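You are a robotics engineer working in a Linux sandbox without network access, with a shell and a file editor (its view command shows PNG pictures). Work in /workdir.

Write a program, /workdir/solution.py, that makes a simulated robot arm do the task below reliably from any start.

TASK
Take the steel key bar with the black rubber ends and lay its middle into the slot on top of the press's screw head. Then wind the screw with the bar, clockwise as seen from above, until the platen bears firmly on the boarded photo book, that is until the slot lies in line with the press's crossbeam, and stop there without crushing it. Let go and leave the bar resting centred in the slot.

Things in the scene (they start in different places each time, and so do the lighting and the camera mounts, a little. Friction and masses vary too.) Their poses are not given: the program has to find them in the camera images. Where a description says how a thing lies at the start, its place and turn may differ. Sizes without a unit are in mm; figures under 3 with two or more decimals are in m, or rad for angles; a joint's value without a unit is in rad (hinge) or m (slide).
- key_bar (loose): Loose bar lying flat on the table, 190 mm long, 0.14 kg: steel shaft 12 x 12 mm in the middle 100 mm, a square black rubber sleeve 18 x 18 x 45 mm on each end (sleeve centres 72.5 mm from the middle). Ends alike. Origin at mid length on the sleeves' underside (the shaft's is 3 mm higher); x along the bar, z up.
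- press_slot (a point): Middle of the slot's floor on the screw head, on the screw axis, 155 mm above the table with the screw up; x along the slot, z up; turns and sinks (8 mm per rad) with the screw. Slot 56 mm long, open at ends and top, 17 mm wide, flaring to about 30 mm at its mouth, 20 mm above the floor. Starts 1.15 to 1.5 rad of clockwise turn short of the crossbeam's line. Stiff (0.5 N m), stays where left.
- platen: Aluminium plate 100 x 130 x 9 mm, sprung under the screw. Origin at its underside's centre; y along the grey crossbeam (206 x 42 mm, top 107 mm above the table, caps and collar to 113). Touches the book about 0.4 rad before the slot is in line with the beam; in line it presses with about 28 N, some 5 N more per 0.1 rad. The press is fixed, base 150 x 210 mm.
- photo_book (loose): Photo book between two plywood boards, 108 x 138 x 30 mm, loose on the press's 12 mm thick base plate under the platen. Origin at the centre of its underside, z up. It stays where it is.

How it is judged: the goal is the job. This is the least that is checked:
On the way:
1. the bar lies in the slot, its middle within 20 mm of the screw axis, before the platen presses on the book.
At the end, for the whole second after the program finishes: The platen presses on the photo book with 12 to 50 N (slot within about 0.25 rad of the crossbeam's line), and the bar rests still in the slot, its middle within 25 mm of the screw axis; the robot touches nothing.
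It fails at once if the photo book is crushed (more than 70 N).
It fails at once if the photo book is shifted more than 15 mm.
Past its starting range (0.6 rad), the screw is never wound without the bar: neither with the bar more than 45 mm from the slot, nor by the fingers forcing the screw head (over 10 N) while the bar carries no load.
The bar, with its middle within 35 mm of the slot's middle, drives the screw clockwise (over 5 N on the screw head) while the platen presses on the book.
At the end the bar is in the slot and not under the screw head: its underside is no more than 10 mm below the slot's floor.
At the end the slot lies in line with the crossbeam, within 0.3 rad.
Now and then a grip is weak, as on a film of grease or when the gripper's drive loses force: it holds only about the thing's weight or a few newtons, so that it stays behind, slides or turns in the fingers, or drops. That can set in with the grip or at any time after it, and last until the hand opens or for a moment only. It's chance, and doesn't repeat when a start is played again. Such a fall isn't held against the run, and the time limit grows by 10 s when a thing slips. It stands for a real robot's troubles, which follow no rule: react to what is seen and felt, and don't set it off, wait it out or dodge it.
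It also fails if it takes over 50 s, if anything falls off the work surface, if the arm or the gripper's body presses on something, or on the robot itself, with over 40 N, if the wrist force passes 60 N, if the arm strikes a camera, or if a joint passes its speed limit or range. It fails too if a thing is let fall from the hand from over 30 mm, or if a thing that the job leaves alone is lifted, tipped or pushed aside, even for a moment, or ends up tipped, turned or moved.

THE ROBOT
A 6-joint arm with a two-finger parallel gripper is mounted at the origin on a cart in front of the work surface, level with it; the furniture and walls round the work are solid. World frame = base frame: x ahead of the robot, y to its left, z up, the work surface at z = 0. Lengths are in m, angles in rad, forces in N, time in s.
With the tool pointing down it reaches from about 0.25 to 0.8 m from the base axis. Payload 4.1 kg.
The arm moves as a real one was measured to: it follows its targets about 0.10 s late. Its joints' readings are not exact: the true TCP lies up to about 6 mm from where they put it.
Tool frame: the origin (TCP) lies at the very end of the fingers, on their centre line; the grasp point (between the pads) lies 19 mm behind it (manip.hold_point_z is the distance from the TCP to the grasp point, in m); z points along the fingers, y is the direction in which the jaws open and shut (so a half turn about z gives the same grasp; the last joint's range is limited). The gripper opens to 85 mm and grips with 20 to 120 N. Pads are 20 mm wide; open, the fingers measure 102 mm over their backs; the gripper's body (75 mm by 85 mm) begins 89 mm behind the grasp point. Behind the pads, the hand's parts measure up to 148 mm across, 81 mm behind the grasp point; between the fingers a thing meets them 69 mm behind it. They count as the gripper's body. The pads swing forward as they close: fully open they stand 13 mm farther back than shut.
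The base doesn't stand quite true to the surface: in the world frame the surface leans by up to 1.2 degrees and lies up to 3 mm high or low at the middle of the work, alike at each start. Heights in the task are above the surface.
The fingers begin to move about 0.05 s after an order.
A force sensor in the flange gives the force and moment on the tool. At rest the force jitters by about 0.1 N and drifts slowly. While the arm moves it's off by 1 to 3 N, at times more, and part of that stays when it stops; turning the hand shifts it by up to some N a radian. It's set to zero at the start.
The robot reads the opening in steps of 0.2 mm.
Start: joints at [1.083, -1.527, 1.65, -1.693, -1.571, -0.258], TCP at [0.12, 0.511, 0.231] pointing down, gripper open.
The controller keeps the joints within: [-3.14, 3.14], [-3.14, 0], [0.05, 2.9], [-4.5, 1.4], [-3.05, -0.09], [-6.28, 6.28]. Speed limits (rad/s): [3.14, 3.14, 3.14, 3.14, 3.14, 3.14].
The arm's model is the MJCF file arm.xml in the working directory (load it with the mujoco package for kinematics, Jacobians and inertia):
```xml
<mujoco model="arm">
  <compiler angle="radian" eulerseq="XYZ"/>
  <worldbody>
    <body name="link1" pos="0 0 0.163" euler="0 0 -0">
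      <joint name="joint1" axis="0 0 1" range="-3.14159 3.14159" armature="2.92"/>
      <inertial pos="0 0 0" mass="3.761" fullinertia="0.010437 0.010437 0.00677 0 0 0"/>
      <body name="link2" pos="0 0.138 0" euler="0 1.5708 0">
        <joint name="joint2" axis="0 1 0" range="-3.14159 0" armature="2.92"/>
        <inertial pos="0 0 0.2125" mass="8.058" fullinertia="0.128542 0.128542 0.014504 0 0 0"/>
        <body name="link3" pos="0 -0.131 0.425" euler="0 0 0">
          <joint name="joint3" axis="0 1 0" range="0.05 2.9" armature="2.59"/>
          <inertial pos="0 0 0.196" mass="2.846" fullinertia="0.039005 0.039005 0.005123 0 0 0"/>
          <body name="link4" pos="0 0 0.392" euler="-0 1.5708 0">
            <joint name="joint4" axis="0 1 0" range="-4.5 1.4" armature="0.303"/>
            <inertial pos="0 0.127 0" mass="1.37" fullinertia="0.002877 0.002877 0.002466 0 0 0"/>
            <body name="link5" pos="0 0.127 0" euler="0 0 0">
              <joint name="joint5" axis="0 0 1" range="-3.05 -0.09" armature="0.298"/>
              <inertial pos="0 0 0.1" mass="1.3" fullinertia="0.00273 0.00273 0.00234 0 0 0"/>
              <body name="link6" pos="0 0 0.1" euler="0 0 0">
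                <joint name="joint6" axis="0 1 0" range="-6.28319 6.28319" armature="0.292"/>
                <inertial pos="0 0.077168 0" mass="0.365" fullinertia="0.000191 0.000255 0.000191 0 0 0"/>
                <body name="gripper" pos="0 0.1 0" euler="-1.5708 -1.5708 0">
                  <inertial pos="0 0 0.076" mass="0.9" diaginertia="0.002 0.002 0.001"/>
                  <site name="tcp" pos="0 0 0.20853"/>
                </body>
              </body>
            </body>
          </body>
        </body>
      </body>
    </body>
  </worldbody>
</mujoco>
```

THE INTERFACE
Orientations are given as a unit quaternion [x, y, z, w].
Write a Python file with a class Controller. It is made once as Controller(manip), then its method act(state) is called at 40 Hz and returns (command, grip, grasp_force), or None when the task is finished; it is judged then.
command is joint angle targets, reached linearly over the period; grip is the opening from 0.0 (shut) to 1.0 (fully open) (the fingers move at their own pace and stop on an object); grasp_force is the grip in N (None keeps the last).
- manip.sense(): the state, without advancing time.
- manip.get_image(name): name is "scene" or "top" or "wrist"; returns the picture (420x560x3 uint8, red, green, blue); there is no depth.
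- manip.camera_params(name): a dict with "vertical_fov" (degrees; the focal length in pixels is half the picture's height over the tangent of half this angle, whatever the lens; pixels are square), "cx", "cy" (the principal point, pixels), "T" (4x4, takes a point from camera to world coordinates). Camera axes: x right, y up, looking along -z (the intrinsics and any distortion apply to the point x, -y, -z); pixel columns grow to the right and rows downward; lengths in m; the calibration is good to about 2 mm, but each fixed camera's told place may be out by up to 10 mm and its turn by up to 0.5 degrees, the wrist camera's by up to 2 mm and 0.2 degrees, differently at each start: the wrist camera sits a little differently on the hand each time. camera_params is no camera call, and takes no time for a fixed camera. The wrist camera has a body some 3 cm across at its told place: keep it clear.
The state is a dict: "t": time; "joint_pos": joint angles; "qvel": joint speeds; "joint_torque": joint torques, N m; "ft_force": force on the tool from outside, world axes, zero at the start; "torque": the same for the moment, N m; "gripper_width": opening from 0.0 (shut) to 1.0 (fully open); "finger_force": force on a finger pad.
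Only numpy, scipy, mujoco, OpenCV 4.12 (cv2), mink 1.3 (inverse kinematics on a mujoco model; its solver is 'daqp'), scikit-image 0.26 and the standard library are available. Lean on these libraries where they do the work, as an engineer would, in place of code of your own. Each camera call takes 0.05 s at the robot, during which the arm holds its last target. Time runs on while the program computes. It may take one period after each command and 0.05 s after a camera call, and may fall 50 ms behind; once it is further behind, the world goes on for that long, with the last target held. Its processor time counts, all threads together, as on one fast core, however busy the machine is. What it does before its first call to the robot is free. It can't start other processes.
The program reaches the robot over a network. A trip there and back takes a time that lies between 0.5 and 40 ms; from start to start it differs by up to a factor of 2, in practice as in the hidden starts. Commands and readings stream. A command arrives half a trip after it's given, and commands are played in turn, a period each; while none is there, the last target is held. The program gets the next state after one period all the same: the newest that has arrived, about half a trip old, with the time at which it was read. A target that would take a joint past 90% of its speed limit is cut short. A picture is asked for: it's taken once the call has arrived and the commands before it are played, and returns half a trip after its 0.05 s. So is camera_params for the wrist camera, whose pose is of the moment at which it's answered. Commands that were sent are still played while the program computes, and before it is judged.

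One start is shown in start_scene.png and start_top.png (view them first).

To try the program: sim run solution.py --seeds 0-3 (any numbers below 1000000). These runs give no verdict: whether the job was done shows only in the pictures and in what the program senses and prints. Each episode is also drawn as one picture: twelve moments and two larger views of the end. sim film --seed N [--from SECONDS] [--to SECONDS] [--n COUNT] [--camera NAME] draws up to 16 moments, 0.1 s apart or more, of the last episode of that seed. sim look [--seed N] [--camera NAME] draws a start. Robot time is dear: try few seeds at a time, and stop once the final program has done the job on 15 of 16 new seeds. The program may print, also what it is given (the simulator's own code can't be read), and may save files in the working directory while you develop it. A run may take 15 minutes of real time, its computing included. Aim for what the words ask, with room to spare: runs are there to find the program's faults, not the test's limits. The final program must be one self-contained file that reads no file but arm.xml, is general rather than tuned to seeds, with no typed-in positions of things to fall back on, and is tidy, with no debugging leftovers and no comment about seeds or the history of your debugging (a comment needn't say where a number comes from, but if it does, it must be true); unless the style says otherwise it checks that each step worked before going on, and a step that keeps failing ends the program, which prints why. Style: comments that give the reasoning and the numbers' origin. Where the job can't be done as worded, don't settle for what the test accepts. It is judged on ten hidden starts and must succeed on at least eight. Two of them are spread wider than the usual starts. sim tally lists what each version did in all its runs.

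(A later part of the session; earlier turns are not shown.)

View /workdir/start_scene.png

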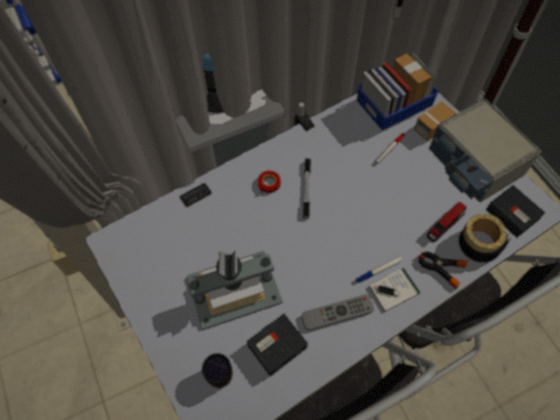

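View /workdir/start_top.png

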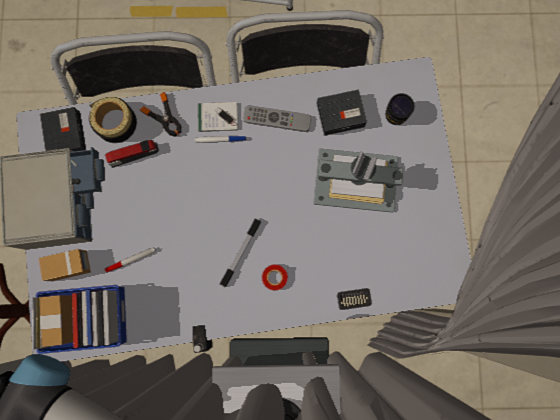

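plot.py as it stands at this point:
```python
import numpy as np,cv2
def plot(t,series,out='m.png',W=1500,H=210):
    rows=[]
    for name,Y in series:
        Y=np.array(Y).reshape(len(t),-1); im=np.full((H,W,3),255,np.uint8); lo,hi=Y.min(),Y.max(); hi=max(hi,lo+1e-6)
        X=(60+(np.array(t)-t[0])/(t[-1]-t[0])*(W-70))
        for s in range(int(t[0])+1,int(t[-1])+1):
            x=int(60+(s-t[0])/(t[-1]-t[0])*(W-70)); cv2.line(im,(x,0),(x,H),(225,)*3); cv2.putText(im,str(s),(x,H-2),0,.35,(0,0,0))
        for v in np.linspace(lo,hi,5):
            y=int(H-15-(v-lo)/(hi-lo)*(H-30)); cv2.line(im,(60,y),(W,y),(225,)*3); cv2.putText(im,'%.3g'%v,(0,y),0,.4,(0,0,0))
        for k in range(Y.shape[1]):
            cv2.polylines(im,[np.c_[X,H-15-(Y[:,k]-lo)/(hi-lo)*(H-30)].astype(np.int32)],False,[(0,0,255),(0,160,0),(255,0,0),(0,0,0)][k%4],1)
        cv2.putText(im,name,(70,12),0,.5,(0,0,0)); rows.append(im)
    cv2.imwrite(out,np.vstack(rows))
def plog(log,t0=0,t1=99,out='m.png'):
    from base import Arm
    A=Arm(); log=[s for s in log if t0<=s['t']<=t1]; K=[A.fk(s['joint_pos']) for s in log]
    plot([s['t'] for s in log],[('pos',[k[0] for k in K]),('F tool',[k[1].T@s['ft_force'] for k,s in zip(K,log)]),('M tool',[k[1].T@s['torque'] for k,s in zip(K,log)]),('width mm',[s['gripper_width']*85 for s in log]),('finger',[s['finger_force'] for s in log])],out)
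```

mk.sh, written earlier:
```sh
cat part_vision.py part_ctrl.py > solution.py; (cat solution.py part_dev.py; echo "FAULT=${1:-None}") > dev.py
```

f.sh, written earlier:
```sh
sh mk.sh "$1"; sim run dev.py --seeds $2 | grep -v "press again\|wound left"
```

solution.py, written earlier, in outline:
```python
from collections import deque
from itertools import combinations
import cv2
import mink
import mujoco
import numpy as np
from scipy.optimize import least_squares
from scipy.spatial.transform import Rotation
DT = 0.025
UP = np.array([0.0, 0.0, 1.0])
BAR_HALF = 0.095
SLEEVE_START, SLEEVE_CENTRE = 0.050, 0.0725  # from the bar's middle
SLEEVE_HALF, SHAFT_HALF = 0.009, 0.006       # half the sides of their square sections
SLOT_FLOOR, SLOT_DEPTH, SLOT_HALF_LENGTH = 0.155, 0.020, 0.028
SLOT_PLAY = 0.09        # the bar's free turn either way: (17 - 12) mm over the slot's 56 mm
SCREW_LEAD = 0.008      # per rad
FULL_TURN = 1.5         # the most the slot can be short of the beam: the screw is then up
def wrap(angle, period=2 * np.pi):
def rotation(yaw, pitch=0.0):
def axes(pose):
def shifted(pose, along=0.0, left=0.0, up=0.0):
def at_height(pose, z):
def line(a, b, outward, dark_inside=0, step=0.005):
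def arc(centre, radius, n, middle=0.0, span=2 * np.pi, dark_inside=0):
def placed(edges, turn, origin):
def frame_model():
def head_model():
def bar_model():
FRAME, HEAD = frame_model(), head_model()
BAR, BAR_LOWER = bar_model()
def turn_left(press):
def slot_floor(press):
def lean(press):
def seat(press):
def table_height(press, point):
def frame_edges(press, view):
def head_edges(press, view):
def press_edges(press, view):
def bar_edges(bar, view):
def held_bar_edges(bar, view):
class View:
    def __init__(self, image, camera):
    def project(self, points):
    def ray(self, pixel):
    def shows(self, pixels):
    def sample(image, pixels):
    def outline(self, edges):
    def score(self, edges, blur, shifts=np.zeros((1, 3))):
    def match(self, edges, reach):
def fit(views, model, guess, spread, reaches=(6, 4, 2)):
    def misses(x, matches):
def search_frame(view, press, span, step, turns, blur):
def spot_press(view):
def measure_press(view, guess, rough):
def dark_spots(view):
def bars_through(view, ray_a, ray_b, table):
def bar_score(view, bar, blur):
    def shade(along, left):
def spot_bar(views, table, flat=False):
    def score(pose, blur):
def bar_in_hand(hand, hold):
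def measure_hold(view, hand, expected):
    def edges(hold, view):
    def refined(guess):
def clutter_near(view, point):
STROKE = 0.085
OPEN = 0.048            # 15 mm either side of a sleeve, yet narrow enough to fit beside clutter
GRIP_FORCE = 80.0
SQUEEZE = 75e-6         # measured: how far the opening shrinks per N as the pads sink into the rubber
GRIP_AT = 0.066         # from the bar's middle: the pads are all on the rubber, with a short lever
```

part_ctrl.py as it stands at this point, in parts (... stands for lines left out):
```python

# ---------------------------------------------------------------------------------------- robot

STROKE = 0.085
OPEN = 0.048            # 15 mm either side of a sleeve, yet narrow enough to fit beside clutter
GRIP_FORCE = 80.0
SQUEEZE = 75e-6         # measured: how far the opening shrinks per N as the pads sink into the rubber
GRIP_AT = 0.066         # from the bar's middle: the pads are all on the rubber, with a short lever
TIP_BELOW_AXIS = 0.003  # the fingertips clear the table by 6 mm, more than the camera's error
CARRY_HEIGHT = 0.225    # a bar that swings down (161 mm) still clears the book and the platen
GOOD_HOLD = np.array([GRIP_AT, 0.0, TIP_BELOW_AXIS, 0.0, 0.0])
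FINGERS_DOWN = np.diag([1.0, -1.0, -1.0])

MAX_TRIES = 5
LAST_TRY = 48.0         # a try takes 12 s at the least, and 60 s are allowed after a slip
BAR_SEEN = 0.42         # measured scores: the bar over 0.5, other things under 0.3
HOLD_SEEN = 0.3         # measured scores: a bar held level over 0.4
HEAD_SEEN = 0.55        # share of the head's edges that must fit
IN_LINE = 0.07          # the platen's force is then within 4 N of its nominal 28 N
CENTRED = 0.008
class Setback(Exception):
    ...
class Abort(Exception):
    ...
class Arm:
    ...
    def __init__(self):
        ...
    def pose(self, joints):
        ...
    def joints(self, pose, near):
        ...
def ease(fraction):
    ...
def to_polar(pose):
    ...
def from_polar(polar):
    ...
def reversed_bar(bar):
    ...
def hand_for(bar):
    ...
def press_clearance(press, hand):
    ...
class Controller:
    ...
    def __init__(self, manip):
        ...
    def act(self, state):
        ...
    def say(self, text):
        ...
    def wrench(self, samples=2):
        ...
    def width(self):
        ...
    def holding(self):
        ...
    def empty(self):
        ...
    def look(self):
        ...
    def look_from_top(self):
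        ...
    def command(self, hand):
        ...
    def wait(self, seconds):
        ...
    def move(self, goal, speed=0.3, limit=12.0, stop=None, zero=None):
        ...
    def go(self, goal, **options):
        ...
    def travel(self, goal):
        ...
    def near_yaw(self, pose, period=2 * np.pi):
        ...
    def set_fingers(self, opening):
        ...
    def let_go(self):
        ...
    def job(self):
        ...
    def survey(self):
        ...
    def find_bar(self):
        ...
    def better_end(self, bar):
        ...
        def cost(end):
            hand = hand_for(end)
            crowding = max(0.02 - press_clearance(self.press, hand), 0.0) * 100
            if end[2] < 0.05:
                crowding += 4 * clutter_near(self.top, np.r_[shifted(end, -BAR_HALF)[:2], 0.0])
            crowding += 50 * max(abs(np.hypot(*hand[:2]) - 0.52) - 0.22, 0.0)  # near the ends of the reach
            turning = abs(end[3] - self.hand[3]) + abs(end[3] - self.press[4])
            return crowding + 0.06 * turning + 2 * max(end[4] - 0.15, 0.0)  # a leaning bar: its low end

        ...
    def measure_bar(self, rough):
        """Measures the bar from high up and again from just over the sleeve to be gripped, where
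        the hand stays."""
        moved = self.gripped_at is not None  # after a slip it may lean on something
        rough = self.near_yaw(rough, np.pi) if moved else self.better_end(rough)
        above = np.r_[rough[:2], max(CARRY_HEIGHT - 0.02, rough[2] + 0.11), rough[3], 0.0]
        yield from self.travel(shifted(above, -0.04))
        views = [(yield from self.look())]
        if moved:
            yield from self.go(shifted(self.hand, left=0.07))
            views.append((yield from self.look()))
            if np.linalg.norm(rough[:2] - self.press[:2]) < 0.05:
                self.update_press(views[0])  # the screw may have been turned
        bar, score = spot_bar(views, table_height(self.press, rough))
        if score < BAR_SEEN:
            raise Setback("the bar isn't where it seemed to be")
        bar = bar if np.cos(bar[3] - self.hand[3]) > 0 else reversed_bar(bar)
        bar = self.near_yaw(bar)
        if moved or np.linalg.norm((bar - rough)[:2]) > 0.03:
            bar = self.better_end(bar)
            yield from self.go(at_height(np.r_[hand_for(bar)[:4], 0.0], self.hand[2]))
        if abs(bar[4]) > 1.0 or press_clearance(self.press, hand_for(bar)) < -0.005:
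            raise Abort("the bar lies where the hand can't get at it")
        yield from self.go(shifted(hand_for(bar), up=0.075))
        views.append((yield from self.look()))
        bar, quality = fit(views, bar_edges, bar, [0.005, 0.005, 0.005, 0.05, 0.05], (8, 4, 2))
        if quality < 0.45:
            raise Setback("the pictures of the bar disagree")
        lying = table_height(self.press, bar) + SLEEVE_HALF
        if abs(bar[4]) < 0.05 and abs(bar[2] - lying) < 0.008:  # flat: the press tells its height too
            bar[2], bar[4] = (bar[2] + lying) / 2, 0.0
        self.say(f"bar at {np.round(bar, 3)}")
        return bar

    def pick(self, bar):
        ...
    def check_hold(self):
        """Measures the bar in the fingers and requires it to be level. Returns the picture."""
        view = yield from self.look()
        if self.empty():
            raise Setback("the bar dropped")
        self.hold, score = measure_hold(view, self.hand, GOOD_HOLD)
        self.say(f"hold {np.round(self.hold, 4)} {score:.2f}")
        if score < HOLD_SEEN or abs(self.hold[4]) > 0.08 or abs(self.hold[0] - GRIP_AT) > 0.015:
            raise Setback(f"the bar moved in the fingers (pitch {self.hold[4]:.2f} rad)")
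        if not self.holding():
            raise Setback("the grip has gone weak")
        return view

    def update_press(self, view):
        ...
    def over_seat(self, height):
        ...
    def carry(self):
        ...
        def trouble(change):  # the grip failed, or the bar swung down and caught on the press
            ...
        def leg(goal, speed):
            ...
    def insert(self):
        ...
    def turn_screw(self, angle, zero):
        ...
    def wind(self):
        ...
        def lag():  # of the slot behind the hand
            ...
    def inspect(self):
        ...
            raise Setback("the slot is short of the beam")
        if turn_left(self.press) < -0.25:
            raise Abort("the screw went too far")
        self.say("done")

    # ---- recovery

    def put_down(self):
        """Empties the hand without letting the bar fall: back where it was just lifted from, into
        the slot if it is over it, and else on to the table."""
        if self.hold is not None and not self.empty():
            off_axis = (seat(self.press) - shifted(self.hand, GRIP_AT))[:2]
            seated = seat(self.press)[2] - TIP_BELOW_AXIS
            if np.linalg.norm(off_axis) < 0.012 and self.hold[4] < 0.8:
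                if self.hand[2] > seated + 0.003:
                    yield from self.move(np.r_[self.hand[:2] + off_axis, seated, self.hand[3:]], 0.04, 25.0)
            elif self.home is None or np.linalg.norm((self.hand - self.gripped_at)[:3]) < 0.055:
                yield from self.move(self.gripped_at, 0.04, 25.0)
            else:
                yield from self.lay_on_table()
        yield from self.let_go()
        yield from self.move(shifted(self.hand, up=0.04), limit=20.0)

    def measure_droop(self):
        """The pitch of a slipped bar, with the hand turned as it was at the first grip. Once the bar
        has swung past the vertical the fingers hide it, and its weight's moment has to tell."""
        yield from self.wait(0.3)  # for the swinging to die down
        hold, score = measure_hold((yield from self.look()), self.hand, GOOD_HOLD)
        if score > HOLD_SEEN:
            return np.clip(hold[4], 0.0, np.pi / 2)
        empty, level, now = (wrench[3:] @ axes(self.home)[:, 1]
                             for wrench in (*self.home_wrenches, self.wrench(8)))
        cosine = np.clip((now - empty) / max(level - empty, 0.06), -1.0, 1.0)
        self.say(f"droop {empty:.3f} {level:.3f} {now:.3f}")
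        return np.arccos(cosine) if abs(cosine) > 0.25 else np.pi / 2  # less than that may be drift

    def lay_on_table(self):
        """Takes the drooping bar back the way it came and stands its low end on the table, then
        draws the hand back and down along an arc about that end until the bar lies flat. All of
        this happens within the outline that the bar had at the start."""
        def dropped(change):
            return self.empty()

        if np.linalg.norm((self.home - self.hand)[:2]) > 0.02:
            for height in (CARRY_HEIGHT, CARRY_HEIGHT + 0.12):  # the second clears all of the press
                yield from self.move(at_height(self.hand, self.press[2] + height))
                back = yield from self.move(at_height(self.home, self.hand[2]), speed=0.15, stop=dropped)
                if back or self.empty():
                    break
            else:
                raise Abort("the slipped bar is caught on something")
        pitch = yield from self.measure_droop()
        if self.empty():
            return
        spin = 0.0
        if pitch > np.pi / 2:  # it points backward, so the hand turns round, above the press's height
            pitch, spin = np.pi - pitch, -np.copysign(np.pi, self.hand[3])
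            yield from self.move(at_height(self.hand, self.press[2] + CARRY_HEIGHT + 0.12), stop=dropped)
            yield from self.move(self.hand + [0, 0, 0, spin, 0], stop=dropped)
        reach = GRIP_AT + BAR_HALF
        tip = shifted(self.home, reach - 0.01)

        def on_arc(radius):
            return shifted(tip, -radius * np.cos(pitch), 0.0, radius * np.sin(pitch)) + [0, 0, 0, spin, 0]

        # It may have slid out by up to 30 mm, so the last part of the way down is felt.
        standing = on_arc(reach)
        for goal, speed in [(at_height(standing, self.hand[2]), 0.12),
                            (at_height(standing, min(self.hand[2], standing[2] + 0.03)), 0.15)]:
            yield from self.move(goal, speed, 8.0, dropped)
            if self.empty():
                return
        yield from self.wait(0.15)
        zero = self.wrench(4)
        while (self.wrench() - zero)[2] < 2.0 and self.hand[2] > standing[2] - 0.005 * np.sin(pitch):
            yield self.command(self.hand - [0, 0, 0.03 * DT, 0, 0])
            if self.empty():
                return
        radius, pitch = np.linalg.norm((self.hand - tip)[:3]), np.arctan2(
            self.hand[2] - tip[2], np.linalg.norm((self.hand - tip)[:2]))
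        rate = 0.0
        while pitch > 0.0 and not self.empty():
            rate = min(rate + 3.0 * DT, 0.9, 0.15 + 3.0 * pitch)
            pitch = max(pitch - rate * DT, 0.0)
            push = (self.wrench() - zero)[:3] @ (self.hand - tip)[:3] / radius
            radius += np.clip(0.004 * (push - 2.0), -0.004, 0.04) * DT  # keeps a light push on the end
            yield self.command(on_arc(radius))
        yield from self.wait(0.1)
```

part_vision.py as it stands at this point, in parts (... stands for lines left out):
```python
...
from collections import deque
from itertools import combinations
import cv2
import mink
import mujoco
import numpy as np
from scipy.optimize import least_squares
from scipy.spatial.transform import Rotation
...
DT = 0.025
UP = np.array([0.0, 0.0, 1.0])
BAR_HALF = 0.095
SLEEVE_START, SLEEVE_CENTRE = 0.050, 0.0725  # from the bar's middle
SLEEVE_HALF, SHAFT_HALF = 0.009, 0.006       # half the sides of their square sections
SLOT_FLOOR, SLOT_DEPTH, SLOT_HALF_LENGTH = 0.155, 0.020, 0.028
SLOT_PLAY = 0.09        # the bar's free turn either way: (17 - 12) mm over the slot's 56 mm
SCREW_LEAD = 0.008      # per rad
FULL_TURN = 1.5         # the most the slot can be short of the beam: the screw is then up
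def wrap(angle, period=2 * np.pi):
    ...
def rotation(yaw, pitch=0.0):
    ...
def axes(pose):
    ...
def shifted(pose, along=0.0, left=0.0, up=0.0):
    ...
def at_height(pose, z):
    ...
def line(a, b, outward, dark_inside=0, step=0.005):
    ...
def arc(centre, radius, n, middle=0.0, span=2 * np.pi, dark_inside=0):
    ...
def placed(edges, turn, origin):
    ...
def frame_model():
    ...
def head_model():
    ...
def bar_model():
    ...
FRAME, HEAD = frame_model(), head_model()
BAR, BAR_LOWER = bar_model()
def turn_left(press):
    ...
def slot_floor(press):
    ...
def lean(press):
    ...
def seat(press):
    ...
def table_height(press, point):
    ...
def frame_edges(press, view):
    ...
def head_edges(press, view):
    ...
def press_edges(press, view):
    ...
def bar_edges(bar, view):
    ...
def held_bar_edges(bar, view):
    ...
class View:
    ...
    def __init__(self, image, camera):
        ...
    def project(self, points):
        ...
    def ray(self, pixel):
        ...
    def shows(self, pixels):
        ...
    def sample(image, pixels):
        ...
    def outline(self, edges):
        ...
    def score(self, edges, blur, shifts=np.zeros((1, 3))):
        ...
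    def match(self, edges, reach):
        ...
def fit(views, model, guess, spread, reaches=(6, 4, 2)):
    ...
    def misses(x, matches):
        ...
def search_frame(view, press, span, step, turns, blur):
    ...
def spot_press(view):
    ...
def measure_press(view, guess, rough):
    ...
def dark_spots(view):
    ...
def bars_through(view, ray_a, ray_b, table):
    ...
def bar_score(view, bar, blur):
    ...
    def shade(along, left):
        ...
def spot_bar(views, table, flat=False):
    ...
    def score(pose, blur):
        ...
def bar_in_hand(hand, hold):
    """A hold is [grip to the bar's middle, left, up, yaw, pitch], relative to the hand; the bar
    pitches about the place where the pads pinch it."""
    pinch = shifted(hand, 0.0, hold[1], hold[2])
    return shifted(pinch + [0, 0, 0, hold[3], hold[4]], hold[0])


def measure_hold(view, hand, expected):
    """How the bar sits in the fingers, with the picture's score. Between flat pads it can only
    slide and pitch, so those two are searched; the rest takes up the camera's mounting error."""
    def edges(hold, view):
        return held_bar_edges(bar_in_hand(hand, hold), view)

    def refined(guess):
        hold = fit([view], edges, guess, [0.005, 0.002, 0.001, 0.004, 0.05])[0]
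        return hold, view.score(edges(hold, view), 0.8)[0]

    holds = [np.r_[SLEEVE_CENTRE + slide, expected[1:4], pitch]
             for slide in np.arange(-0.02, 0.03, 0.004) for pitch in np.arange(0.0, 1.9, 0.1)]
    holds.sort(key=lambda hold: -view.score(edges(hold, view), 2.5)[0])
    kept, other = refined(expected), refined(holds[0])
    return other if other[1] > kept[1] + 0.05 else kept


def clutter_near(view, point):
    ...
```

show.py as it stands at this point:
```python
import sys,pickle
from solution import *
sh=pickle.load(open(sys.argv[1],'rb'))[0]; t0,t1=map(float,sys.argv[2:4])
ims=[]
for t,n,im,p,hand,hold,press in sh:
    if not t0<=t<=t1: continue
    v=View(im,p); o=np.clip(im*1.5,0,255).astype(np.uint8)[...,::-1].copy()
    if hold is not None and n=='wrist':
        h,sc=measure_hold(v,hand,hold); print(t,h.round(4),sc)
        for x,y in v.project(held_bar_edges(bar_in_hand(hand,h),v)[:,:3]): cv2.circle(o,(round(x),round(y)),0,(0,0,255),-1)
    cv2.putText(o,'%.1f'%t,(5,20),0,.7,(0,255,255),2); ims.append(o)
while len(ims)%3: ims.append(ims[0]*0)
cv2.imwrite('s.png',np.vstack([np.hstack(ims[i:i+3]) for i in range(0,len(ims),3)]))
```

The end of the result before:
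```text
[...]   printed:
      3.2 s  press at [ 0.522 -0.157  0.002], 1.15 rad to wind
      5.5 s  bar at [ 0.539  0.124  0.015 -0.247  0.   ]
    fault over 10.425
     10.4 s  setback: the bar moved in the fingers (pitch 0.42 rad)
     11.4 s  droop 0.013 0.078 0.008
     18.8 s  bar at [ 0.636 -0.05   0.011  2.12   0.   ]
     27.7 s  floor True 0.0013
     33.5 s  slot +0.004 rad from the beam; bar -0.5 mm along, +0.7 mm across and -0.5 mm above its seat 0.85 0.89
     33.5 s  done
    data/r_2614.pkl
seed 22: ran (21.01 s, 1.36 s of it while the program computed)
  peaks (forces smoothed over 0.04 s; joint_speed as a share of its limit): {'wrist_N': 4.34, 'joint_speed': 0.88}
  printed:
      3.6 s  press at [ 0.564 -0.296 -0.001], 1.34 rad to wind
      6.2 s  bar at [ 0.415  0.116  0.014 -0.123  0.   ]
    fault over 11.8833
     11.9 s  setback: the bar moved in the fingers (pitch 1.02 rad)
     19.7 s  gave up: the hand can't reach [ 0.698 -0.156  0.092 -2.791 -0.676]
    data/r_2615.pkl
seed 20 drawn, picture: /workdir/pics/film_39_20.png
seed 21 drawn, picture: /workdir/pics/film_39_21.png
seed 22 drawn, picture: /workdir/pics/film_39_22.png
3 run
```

```bash
cd /workdir; sim film --seed 17 --from 20.2 --to 23.5 --n 12 --camera wrist| tail -1; cp $(ls -t pics/part_*17.png | head -1) p.png; python show.py data/r_2615.pkl 12 25
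```

View /workdir/p.png

View /workdir/s.png

```text
picture: /workdir/pics/part_4_17.png
12.8583 [ 0.0925 -0.0038  0.0031 -0.0028  1.0209] 0.2688987864157862
```

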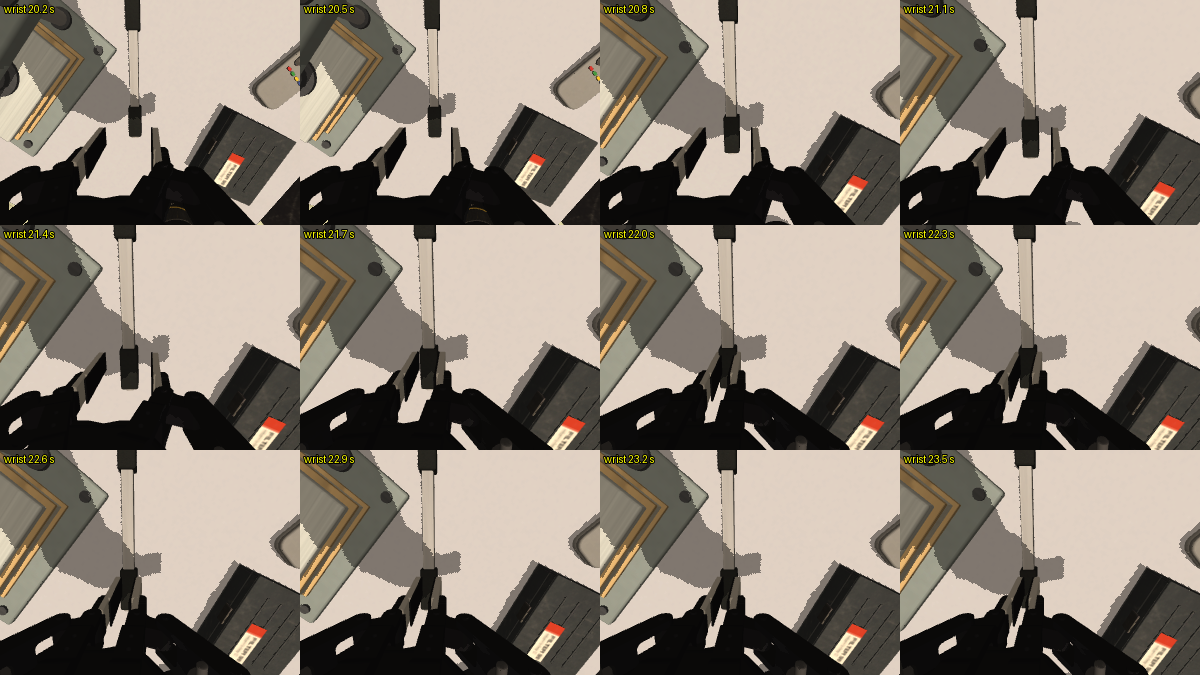

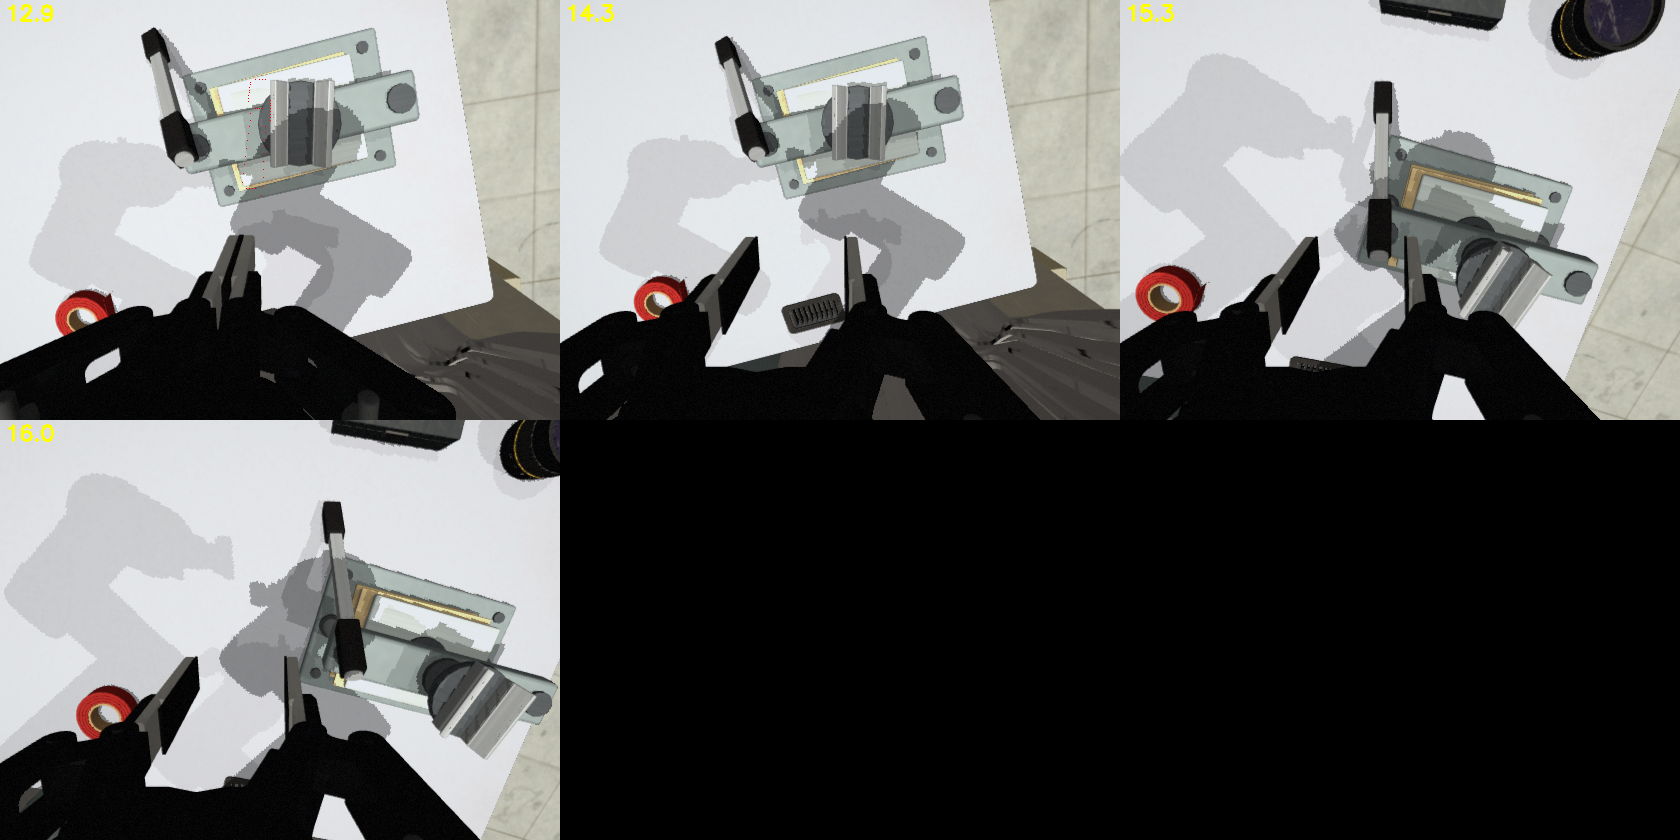

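```bash
cd /workdir; python - <<'E'
s=open('part_ctrl.py').read()
def rep(a,b):
    global s
    assert s.count(a)==1,(s.count(a),a); s=s.replace(a,b)
def between(a,b,new):
    global s
    i=s.index(a); j=s.index(b,i) if b else len(s); s=s[:i]+new+s[j:]
rep('''            crowding += 50 * max(abs(np.hypot(*hand[:2]) - 0.52) - 0.22, 0.0)  # near the ends of the reach
''','''            # The arm is straight at 0.82 m from shoulder to wrist, 0.31 m up the tool from the TCP.
            radius, _, height = to_polar(shifted(hand, up=0.31 + APPROACH))[:3]
            crowding += 100 * max(np.hypot(radius - 0.1, height - 0.163) - 0.75, 0.3 - radius, 0.0)
''')
rep("shifted(hand_for(bar), up=0.075)","shifted(hand_for(bar), up=APPROACH)")
rep("CARRY_HEIGHT = 0.225 ","APPROACH = 0.075        # the hand's height over the sleeve for the last look before it grips\nCARRY_HEIGHT = 0.225 ")
between("    def put_down","    def measure_droop",'''    def put_down(self):
        """Empties the hand without letting the bar fall: into the slot if it is over it, back where
        it was if it has just been lifted, and else on to the table."""
        if self.hold is not None and not self.empty():
            off_axis = (seat(self.press) - shifted(self.hand, GRIP_AT))[:2]
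            seated = seat(self.press)[2] - TIP_BELOW_AXIS
            if np.linalg.norm(off_axis) < 0.012 and self.hold[4] < 0.8:
                if self.hand[2] > seated + 0.006:
                    yield from self.lower_to(np.r_[self.hand[:2] + off_axis, seated, self.hand[3:]])
            elif self.home is None or np.linalg.norm((self.hand - self.gripped_at)[:3]) < 0.055:
                yield from self.lower_to(self.gripped_at)
            else:
                yield from self.lay_on_table()
        yield from self.let_go()
        yield from self.move(shifted(self.hand, up=0.04), limit=20.0)

    def lower_to(self, rest):
        """Lowers a slipped bar until the hand is 6 mm short of where a well held one would rest, or
        until it lands. It may have slid 12 mm down the pads, and a landing is stiff (measured: about
        20 N per mm) and felt 0.15 s late, so the end of the way is slow. The low end lands first
        and pivots the bar level, which takes less force than the landing itself."""
        zero = self.wrench(4)
        while (way := np.linalg.norm((rest - self.hand)[:3])) > 0.006 and not self.empty():
            if (self.wrench(1) - zero)[2] > 13.0:
                break
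            speed = np.clip(3.0 * (way - 0.013), 0.008, 0.04)
            yield self.command(self.hand + (rest - self.hand) * speed * DT / way)
        yield from self.wait(0.1)

''')
rep('''        while pitch > 0.0 and not self.empty():
            rate = min(rate + 3.0 * DT, 0.9, 0.15 + 3.0 * pitch)
            pitch = max(pitch - rate * DT, 0.0)
''','''        while pitch > 0.15 and not self.empty():
            rate = min(rate + 3.0 * DT, 0.9, 1.7 * pitch)
            pitch -= rate * DT
''')
rep('''            yield self.command(on_arc(radius))
        yield from self.wait(0.1)
''','''            yield self.command(on_arc(radius))
        yield from self.lower_to(at_height(self.hand, self.home[2]))
''')
open('part_ctrl.py','w').write(s)
E
sh f.sh "('near',0.075,30,0.35,False)" 22;  sh f.sh "('pick',2.0,17.85,0.35,True)" 23-24; sh f.sh "('carry',2.1,17.7,0.15,True)" 25
```

```text
seed 22: ran (32.83 s, 1.75 s of it while the program computed)
  peaks (forces smoothed over 0.04 s; joint_speed as a share of its limit): {'wrist_N': 10.25, 'joint_speed': 0.46}
  printed:
      3.6 s  press at [ 0.564 -0.296 -0.001], 1.34 rad to wind
      6.3 s  bar at [ 0.415  0.116  0.014 -0.123  0.   ]
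    fault over 11.9
     11.9 s  setback: the bar moved in the fingers (pitch 1.60 rad)
     17.7 s  bar at [ 0.575 -0.11   0.01  -0.065  0.   ]
     25.2 s  floor True 0.0005
     31.4 s  slot +0.002 rad from the beam; bar +0.0 mm along, +1.0 mm across and -1.0 mm above its seat 0.82 0.93
     31.4 s  done
    data/r_2729.pkl
seed 22 drawn, picture: /workdir/pics/film_40_22.png
1 run
seed 23: ran (31.29 s, 1.65 s of it while the program computed)
  peaks (forces smoothed over 0.04 s; joint_speed as a share of its limit): {'wrist_N': 8.58, 'joint_speed': 0.46}
  printed:
      3.1 s  press at [ 0.582 -0.076  0.003], 1.48 rad to wind
      5.6 s  bar at [ 0.591  0.269  0.016 -0.391  0.   ]
    fault over 8.0083
      8.1 s  setback: the bar moved in the fingers (pitch 0.17 rad)
     15.1 s  bar at [ 0.592  0.267  0.017 -0.391  0.   ]
     23.4 s  floor True 0.0005
     29.8 s  slot -0.002 rad from the beam; bar +0.9 mm along, +0.0 mm across and +0.1 mm above its seat 0.93 0.94
     29.8 s  done
    data/r_2755.pkl
seed 24: ran (48.72 s, 2.09 s of it while the program computed)
  peaks (forces smoothed over 0.04 s; joint_speed as a share of its limit): {'wrist_N': 12.19, 'joint_speed': 0.65}
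  printed:
      3.4 s  press at [ 0.578 -0.192  0.   ], 1.17 rad to wind
      6.1 s  bar at [ 0.476  0.172  0.015 -0.84   0.   ]
    fault over 8.4917
      8.6 s  setback: the bar moved in the fingers (pitch 0.18 rad)
     18.2 s  bar at [0.477 0.172 0.015 2.301 0.   ]
     20.1 s  gripping again: only 37 N
     26.2 s  setback: the bar moved in the fingers (pitch 0.11 rad)
     34.9 s  bar at [ 0.582 -0.194  0.16  -3.533  0.003]
     36.9 s  gripping again: only 35 N
     41.4 s  floor True 0.0013
     47.3 s  slot +0.003 rad from the beam; bar -1.0 mm along, +1.7 mm across and -1.4 mm above its seat 0.84 0.92
     47.3 s  done
    data/r_2756.pkl
seed 23 drawn, picture: /workdir/pics/film_42_23.png
seed 24 drawn, picture: /workdir/pics/film_42_24.png
2 run
seed 25: ran (39.88 s, 1.7 s of it while the program computed)
  peaks (forces smoothed over 0.04 s; joint_speed as a share of its limit): {'wrist_N': 8.61, 'joint_speed': 0.58}
  printed:
      3.3 s  press at [ 0.489 -0.23   0.001], 1.38 rad to wind
      6.3 s  bar at [0.545 0.233 0.015 2.182 0.   ]
    fault over 11.0
     11.3 s  setback: the bar moved in the fingers (pitch 0.14 rad)
     23.4 s  bar at [0.548 0.225 0.014 2.182 0.   ]
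     32.2 s  floor True 0.0001
     38.4 s  slot -0.004 rad from the beam; bar -0.1 mm along, +0.8 mm across and -0.5 mm above its seat 0.97 0.96
     38.4 s  done
    data/r_2804.pkl
seed 25 drawn, picture: /workdir/pics/film_43_25.png
1 run
```

```bash
cd /workdir; python - <<'E'
from solution import *
import pickle
np.set_printoptions(precision=3,suppress=True,linewidth=160)
sh,L=pickle.load(open('data/r_2756.pkl','rb'))
for x in sh: print(round(x[0],1),x[4],x[5],None if x[6] is None else x[6][3:5])
for a,b in((19.5,20.2),(36.3,37)):
  print([(round(s['t'],2),round(s['gripper_width']*85,1),round(s['finger_force'])) for s in L if a<s['t']<b])
top=View(*sh[0][2:4]); press=sh[2][6]
for b in (np.array([.477,.172,.015,2.301,0]),np.array([.582,-.194,.16,-3.533,0])):
  for e in (b,reversed_bar(b)): print(e,press_clearance(press,hand_for(e)),clutter_near(top,np.r_[shifted(e,-BAR_HALF)[:2],0]))
from plot import plog
plog(L,19,29)
E
python show.py data/r_2756.pkl 20 35
```

View /workdir/s.png

```text
0.0 [0.12  0.511 0.231 1.341 0.   ] None None
3.4 [ 0.519 -0.163  0.225 -0.222  0.   ] None None
5.1 [ 0.438  0.217  0.205 -0.835  0.   ] None [-1.57  -0.396]
6.1 [ 0.433  0.221  0.087 -0.839  0.008] None [-1.57  -0.396]
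8.6 [ 0.432  0.221  0.044 -0.84   0.   ] [0.066 0.    0.003 0.    0.   ] [-1.57  -0.396]
12.4 [ 0.432  0.221  0.255 -0.84   0.   ] None [-1.57  -0.396]
13.3 [ 0.451  0.202  0.205 -0.836  0.   ] None [-1.57  -0.396]
14.1 [ 0.503  0.249  0.205 -0.836  0.   ] None [-1.57  -0.396]
18.2 [ 0.522  0.123  0.086  2.307 -0.006] None [-1.57  -0.396]
22.1 [0.521 0.123 0.044 2.301 0.   ] [0.066 0.    0.003 0.    0.   ] [-1.57  -0.396]
23.2 [0.521 0.123 0.225 2.301 0.   ] [ 0.07   0.002  0.003  0.001 -0.004] [-1.57  -0.396]
25.5 [ 0.514 -0.168  0.225 -0.396  0.   ] [ 0.07   0.001  0.003  0.001 -0.004] [-1.57  -0.396]
26.2 [ 0.519 -0.169  0.191 -0.396  0.   ] [0.065 0.002 0.003 0.007 0.071] [-1.57  -0.396]
29.8 [ 0.518 -0.168  0.255 -0.396  0.   ] None [-1.57  -0.396]
30.5 [ 0.546 -0.178  0.269 -0.392  0.   ] None [-1.57  -0.396]
31.3 [ 0.572 -0.113  0.269 -0.392  0.   ] None [-1.57  -0.396]
34.9 [ 0.644 -0.219  0.231 -3.532 -0.002] None [-1.57  -0.398]
38.9 [ 0.643 -0.219  0.189 -3.533  0.003] [0.066 0.    0.003 0.    0.   ] [-1.57  -0.398]
39.5 [ 0.644 -0.219  0.184 -3.54   0.   ] [ 0.069  0.001  0.003  0.001 -0.006] [-1.57  -0.398]
44.3 [ 0.584 -0.263  0.151 -4.602  0.   ] [ 0.069  0.001  0.003  0.001 -0.004] [-1.57  -0.396]
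45.4 [ 0.57  -0.263  0.149 -4.809  0.   ] [ 0.069  0.001  0.003  0.001 -0.004] [-1.57  -1.363]
47.3 [ 0.577 -0.243  0.24  -4.71   0.   ] None [-1.57  -1.569]
[(19.52, 24.9, 0), (19.55, 23.2, 0), (19.57, 21.9, 0), (19.6, 21.0, 0), (19.62, 19.9, 0), (19.65, 18.8, 0), (19.68, 17.9, 1), (19.7, 16.9, 13), (19.73, 16.0, 23), (19.75, 15.3, 33), (19.77, 14.4, 44), (19.8, 13.4, 54), (19.82, 12.7, 64), (19.85, 11.8, 74), (19.88, 11.2, 81), (19.9, 11.2, 81), (19.93, 11.2, 81), (19.95, 11.2, 80), (19.98, 11.6, 77), (20.0, 14.9, 35), (20.02, 14.9, 37), (20.05, 14.9, 37), (20.07, 14.9, 37), (20.1, 14.9, 37), (20.12, 14.9, 37), (20.15, 16.4, 20), (20.18, 19.7, 0)]
[(36.32, 19.9, 0), (36.34, 18.8, 0), (36.37, 17.9, 2), (36.39, 16.9, 13), (36.42, 16.0, 23), (36.44, 15.3, 33), (36.47, 14.4, 44), (36.49, 13.4, 54), (36.52, 12.7, 64), (36.54, 11.8, 74), (36.57, 11.2, 81), (36.59, 11.2, 81), (36.62, 11.2, 81), (36.64, 11.2, 81), (36.67, 11.2, 80), (36.69, 11.2, 76), (36.72, 11.2, 73), (36.74, 11.2, 70), (36.77, 12.5, 55), (36.79, 14.4, 34), (36.82, 14.4, 35), (36.84, 14.4, 35), (36.87, 14.4, 35), (36.89, 14.4, 35), (36.92, 14.4, 35), (36.94, 14.4, 35), (36.97, 14.4, 35), (36.99, 15.7, 20)]
[0.477 0.172 0.015 2.301 0.   ] 0.1690317716325471 0.0780232162051735
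[ 0.477  0.172  0.015  5.443 -0.   ] 0.2494303361420571 0.17021296088408205
[ 0.582 -0.194  0.16  -3.533  0.   ] 0.023191800740229977 0.19123404026007818
[ 0.582 -0.194  0.16  -0.391 -0.   ] 0.013432189297000127 0.40572783311232186
22.05 [ 0.0695  0.0016  0.003   0.0006 -0.0041] 0.7385312191404166
23.1833 [ 0.0695  0.0015  0.0029  0.0013 -0.0038] 0.802924409200771
25.5417 [ 0.0695  0.0017  0.003   0.0011 -0.0016] 0.5865125022313263
26.225 [ 0.0695  0.0009  0.0028  0.007  -0.001 ] 0.6898102999952271
```

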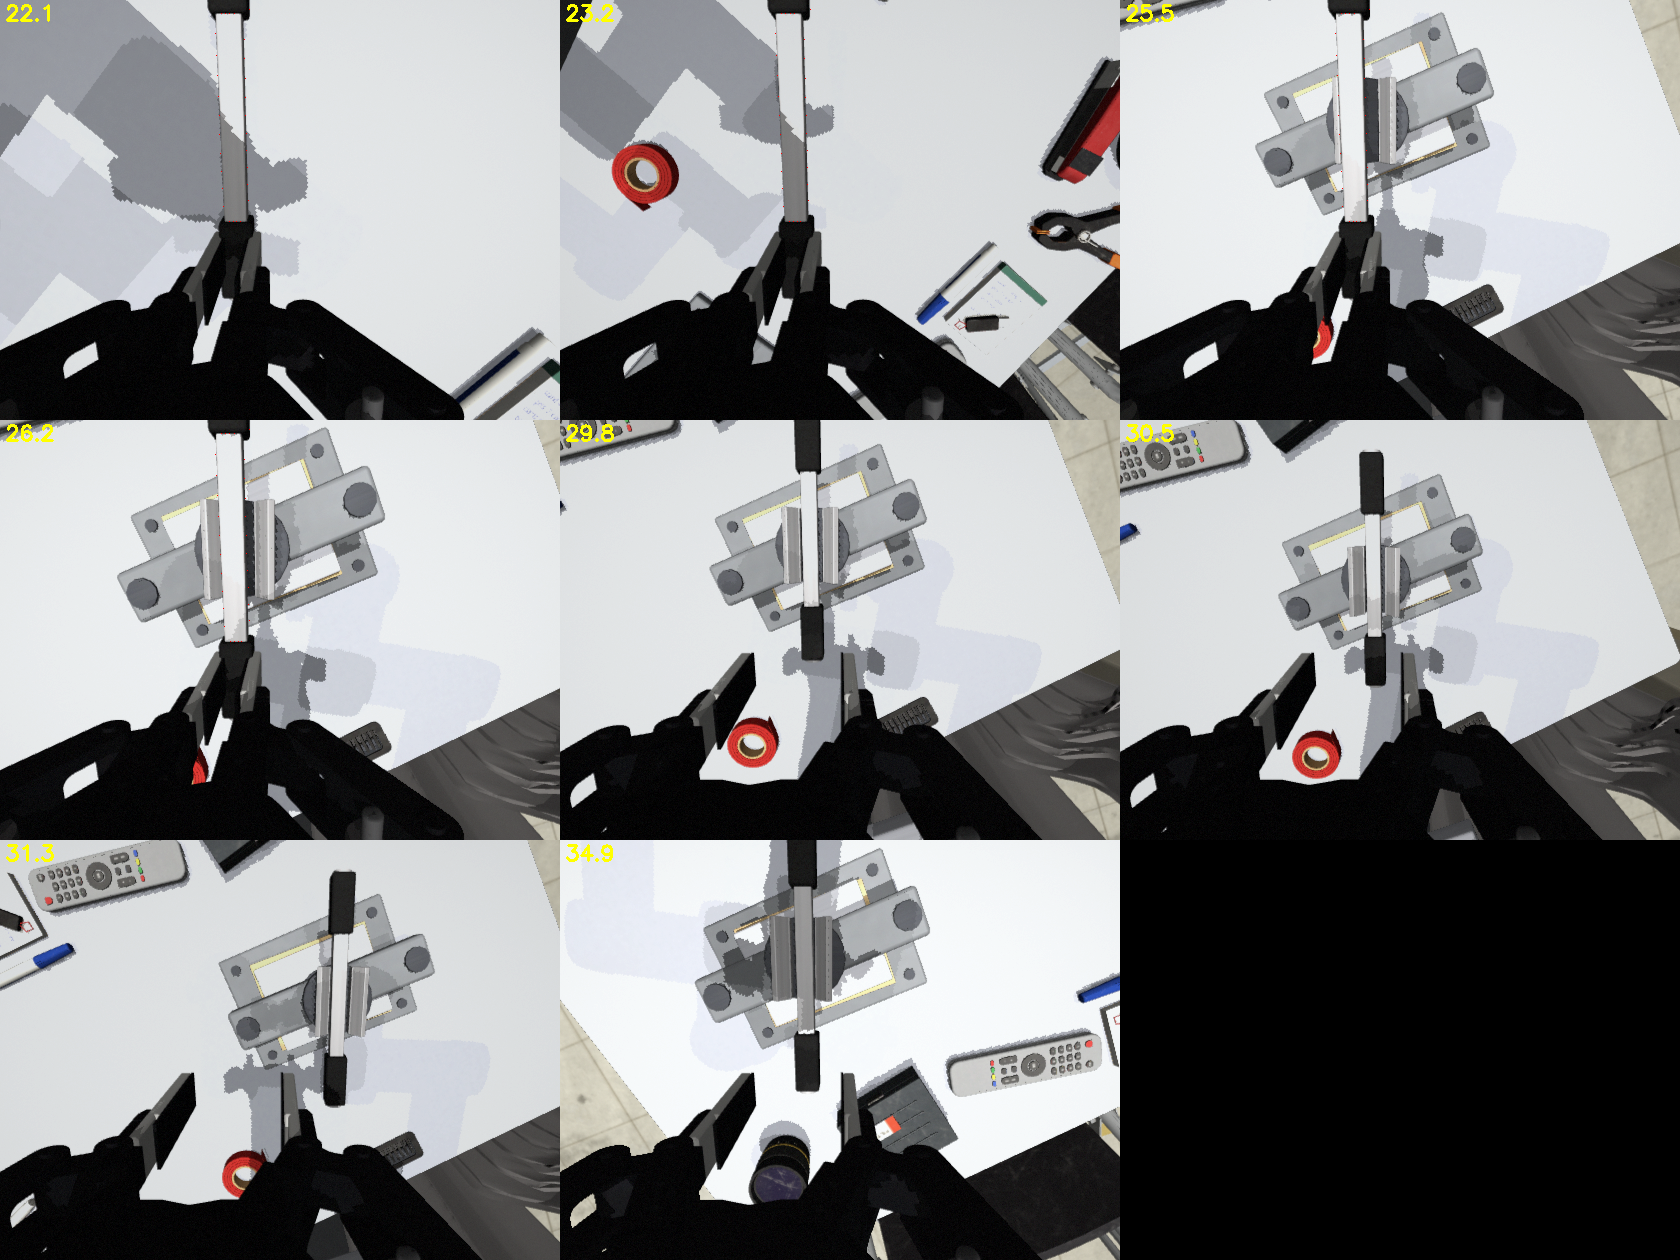

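```bash
cd /workdir; python - <<'E'
s=open('part_vision.py').read()
def rep(a,b):
    global s
    assert s.count(a)==1,(s.count(a),a); s=s.replace(a,b)
def between(a,b,new):
    global s
    i=s.index(a); j=s.index(b,i) if b else len(s); s=s[:i]+new+s[j:]
between("def measure_hold",None,'''def measure_hold(view, hand):
    """How the bar sits in the fingers, with the picture's score. Between flat pads it can only
    slide and pitch, so those two are searched; the rest takes up the camera's mounting error."""
    def edges(hold, view):
        return held_bar_edges(bar_in_hand(hand, hold), view)

    def best(slides, pitches):
        guess = max((GOOD_HOLD + [slide, 0, 0, 0, pitch] for slide in slides for pitch in pitches),
                    key=lambda hold: view.score(edges(hold, view), 2.5)[0])
        hold = fit([view], edges, guess, [0.005, 0.002, 0.001, 0.004, 0.05], (8, 4, 2))[0]
        return hold, view.score(edges(hold, view), 0.8)[0]

    level = best(np.arange(-0.012, 0.02, 0.0015), [0.0])
    drooping = best(np.arange(-0.014, 0.032, 0.004), np.arange(0.1, 1.9, 0.1))
    return drooping if drooping[1] > level[1] + 0.05 else level


def clutter_near(view, hand):
    """How much of the table round the hand's pose isn't bare: the share under the open fingers,
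    and a fifth of the share under the rest of the hand. Bare is the commonest colour on a wider
    patch, in light or in shadow."""
    along, left = np.meshgrid(*[np.linspace(-0.15, 0.15, 76)] * 2)
    points = np.dstack([along, left, 0 * along]) @ rotation(hand[3]).T + [hand[0], hand[1], 0.0]
    colours = view.sample(view.image, view.project(points)) + 8.0
    ratios = colours / np.median(colours, axis=(0, 1))
    unlike = (np.ptp(ratios, axis=2) > 0.15) | (ratios.min(2) < 0.45) | (ratios.max(2) > 1.15)
    beside_bar = np.abs(left) > 0.016
    fingers = beside_bar & (np.abs(left) < 0.042) & (np.abs(along) < 0.02)
    return unlike[fingers].mean() + 0.2 * unlike[beside_bar & (np.hypot(along, left) < 0.08)].mean()
''')
rep('''

def wrap(''','''
GRIP_AT = 0.066         # from the bar's middle: the pads are all on the rubber, with a short lever
TIP_BELOW_AXIS = 0.003  # the fingertips clear the table by 6 mm, more than the camera's error
GOOD_HOLD = np.array([GRIP_AT, 0.0, TIP_BELOW_AXIS, 0.0, 0.0])  # see bar_in_hand


def wrap(''')
open('part_vision.py','w').write(s)
s=open('part_ctrl.py').read()
between("GRIP_AT = 0.066","APPROACH =","")
between("GOOD_HOLD = ","FINGERS_DOWN =","")
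s=s.replace("self.hand, GOOD_HOLD)","self.hand)")
rep("crowding = max(0.02 - press_clearance(self.press, hand), 0.0) * 100","crowding = (max(0.02 - press_clearance(self.press, hand), 0.0) / 0.015) ** 2")
rep("4 * clutter_near(self.top, np.r_[shifted(end, -BAR_HALF)[:2], 0.0])","8 * clutter_near(self.top, hand)")
open('part_ctrl.py','w').write(s)
E
sh mk.sh; sed -i 's/measure_hold(v,hand,hold)/measure_hold(v,hand)/' show.py; cat > t8.py <<'E'
from solution import *
import pickle,glob
for f in sorted(glob.glob('data/r_*'))[4:]:
    sh,L=pickle.load(open(f,'rb')); out=[]
    top=View(*sh[0][2:4]); b=spot_bar([top],0,True); out.append('[%.2f %.2f cl %.2f %.2f]'%(spot_press(top)[0],b[1],clutter_near(top,hand_for(b[0])),clutter_near(top,hand_for(reversed_bar(b[0])))))
    for t,n,im,p,hand,hold,press in sh:
        if hold is None or n!='wrist': continue
        h,sc=measure_hold(View(im,p),hand); out.append('%.0f/%.2f/%.2f'%(h[0]*1000,h[4],sc))
    print(f[7:11],*out)
E
OMP_NUM_THREADS=1 python t8.py
```

```text
1539 [0.68 0.72 cl 0.00 0.00] 85/1.84/0.54 66/-0.04/0.72 64/0.08/0.63 66/-0.04/0.73 66/-0.08/0.56 66/-0.04/0.61
1618 [0.70 0.90 cl 0.00 0.00] 66/-0.01/0.80 66/-0.01/0.74 66/-0.03/0.72 66/-0.02/0.72 66/-0.06/0.63 66/-0.04/0.61
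1619 [0.65 0.84 cl 0.00 0.00] 66/-0.02/0.72 66/-0.02/0.73 65/-0.04/0.72 65/-0.04/0.81 65/-0.07/0.69 65/-0.02/0.72
1620 [0.65 0.77 cl 0.00 0.00] 67/-0.03/0.75 67/-0.03/0.78 65/0.09/0.68 67/-0.03/0.63 67/-0.07/0.70 68/-0.04/0.65
1622 [0.71 0.73 cl 0.00 0.00] 66/-0.03/0.71 66/-0.05/0.76 66/-0.03/0.67 66/-0.02/0.60 66/-0.08/0.68 66/-0.04/0.66
1650 [0.70 0.81 cl 0.00 0.00] 65/-0.04/0.70 66/-0.01/0.79 66/-0.01/0.79 66/-0.02/0.73 66/-0.07/0.77 66/-0.00/0.78
1653 [0.63 0.75 cl 0.00 0.00] 65/-0.04/0.76 65/-0.03/0.79 65/-0.03/0.67 65/-0.05/0.65 65/-0.06/0.67 66/0.00/0.75
1656 [0.75 0.87 cl 0.00 0.00] 66/-0.02/0.78 66/-0.03/0.77 66/-0.06/0.54 66/-0.04/0.70 66/-0.09/0.70 66/-0.08/0.64
1659 [0.70 0.76 cl 0.00 0.00] 66/-0.03/0.63 66/-0.03/0.68 64/0.07/0.70 66/-0.02/0.70 66/-0.07/0.70 66/-0.04/0.71
1857 [0.65 0.77 cl 0.00 0.00] 67/0.06/0.77
1882 [0.70 0.70 cl 0.00 0.00] 66/-0.00/0.83
1921 [0.65 0.77 cl 0.00 0.00] 67/-0.01/0.83 54/-0.01/0.16 65/-0.01/0.84 65/-0.01/0.83 65/-0.01/0.69 65/-0.01/0.70 65/-0.03/0.79 66/0.01/0.72
1944 [0.70 0.70 cl 0.00 0.00] 66/-0.00/0.84 66/-0.01/0.79 66/-0.00/0.62 66/-0.00/0.63 66/0.02/0.73 66/0.02/0.71 66/0.01/0.73 66/0.01/0.80
2044 [0.65 0.77 cl 0.00 0.00] 67/-0.01/0.83 48/1.71/0.28 53/1.51/0.82 67/-0.00/0.80 67/0.00/0.77 67/0.01/0.69 66/0.00/0.72 67/-0.01/0.62 67/0.00/0.67
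2070 [0.72 0.89 cl 0.01 0.00] 65/-0.00/0.85 65/-0.02/0.74 56/0.93/0.69 62/0.98/0.81 65/0.00/0.82 65/-0.02/0.79 65/-0.00/0.71 65/-0.00/0.68 65/-0.04/0.74
2097 [0.68 0.69 cl 0.01 0.00] 65/-0.03/0.63 65/-0.06/0.62 56/1.41/0.33 61/0.00/0.14 65/-0.03/0.63 66/-0.01/0.66 66/-0.02/0.70 65/-0.02/0.76 65/-0.04/0.76 65/-0.03/0.66
2203 [0.68 0.75 cl 0.00 0.00] 65/-0.02/0.65 65/-0.02/0.71 79/0.19/0.27 62/0.01/0.12 65/-0.03/0.65 65/-0.02/0.70 65/-0.01/0.63 65/-0.03/0.64 69/0.11/0.71 65/-0.00/0.72
2204 [0.72 0.89 cl 0.00 0.00] 65/-0.01/0.81 65/-0.01/0.70 90/1.01/0.22 51/1.86/0.22 65/0.05/0.77 65/0.04/0.77 65/0.05/0.67 65/0.05/0.62 65/0.02/0.79 65/0.02/0.79
2205 [0.70 0.79 cl 0.00 0.00] 67/-0.01/0.73 67/-0.02/0.80 88/1.61/0.54 68/-0.00/0.04 66/-0.01/0.76 66/-0.01/0.77 66/-0.01/0.58 66/-0.01/0.69 68/0.04/0.66 66/-0.02/0.79
2262 [0.69 0.71 cl 0.00 0.00] 67/0.01/0.75 76/1.77/0.13 87/1.82/0.13 67/0.03/0.76 67/0.03/0.84 67/0.03/0.73 67/0.03/0.73 67/0.01/0.79 68/0.01/0.77
2287 [0.66 0.76 cl 0.00 0.00] 64/0.10/0.59 66/-0.01/0.81 66/0.00/0.53 66/-0.00/0.70 65/-0.03/0.64 65/-0.02/0.77
2404 [0.69 0.71 cl 0.00 0.00] 67/0.01/0.75 90/1.84/0.15 66/0.01/0.09 66/-0.01/0.71 66/-0.01/0.78 66/-0.01/0.76 66/0.00/0.76 66/-0.03/0.78 67/-0.01/0.79
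2430 [0.66 0.74 cl 0.00 0.00] 66/-0.02/0.82 66/-0.01/0.84 90/1.76/0.21 63/1.79/0.28 63/0.19/0.77 64/0.16/0.82 63/0.17/0.78
2431 [0.72 0.78 cl 0.00 0.00] 66/-0.01/0.58 66/-0.01/0.74 92/0.79/0.18 61/0.02/0.14 62/0.01/0.81 62/0.01/0.86 62/0.01/0.86 62/0.01/0.76 62/-0.00/0.78 62/-0.02/0.69 62/0.02/0.65
2471 [0.76 0.80 cl 0.00 0.00] 66/0.00/0.81 66/0.00/0.81 84/1.68/0.45 69/1.68/0.33 66/0.01/0.73 66/0.01/0.73 66/-0.01/0.75 66/-0.01/0.77
2472 [0.64 0.86 cl 0.00 0.00] 66/-0.01/0.69 66/-0.01/0.72 86/0.78/0.43 86/0.78/0.40 66/0.01/0.76 67/0.02/0.75 67/0.01/0.73 67/0.00/0.80
2612 [0.64 0.86 cl 0.00 0.00] 66/-0.01/0.69 66/-0.00/0.70 92/1.47/0.34 92/1.47/0.35 67/-0.02/0.69 67/-0.01/0.86 67/-0.01/0.70 67/-0.01/0.75 67/-0.03/0.67 67/-0.02/0.68
2614 [0.68 0.84 cl 0.00 0.00] 66/0.00/0.88 66/-0.00/0.85 94/0.52/0.45 55/1.34/0.28 67/-0.02/0.83 67/-0.02/0.85 67/-0.03/0.78 67/-0.03/0.72 67/-0.03/0.66 67/-0.03/0.62
2615 [0.65 0.80 cl 0.00 0.00] 66/-0.00/0.66 65/0.07/0.83 97/1.16/0.17 53/1.58/0.39
2729 [0.65 0.80 cl 0.00 0.00] 66/-0.01/0.66 66/-0.02/0.82 69/1.61/0.26 53/1.58/0.38 66/-0.00/0.67 66/-0.01/0.82 66/-0.01/0.71 66/-0.01/0.79 66/-0.02/0.69 66/0.00/0.74
2755 [0.72 0.74 cl 0.00 0.00] 65/0.17/0.70 66/-0.02/0.62 66/-0.02/0.80 66/-0.01/0.73 66/-0.02/0.78 65/-0.06/0.72 65/-0.04/0.72
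2756 [0.66 0.75 cl 0.00 0.00] 65/0.18/0.72 70/-0.00/0.74 70/-0.00/0.80 69/-0.00/0.52 69/-0.00/0.67 69/-0.01/0.74 69/-0.01/0.68 70/-0.00/0.68 70/-0.00/0.68
2804 [0.71 0.68 cl 0.00 0.00] 67/-0.00/0.85 67/-0.00/0.87 56/0.09/0.59 62/0.45/0.96 66/0.01/0.84 66/0.02/0.87 66/0.02/0.71 66/0.01/0.79 66/-0.00/0.77 67/-0.01/0.80
```

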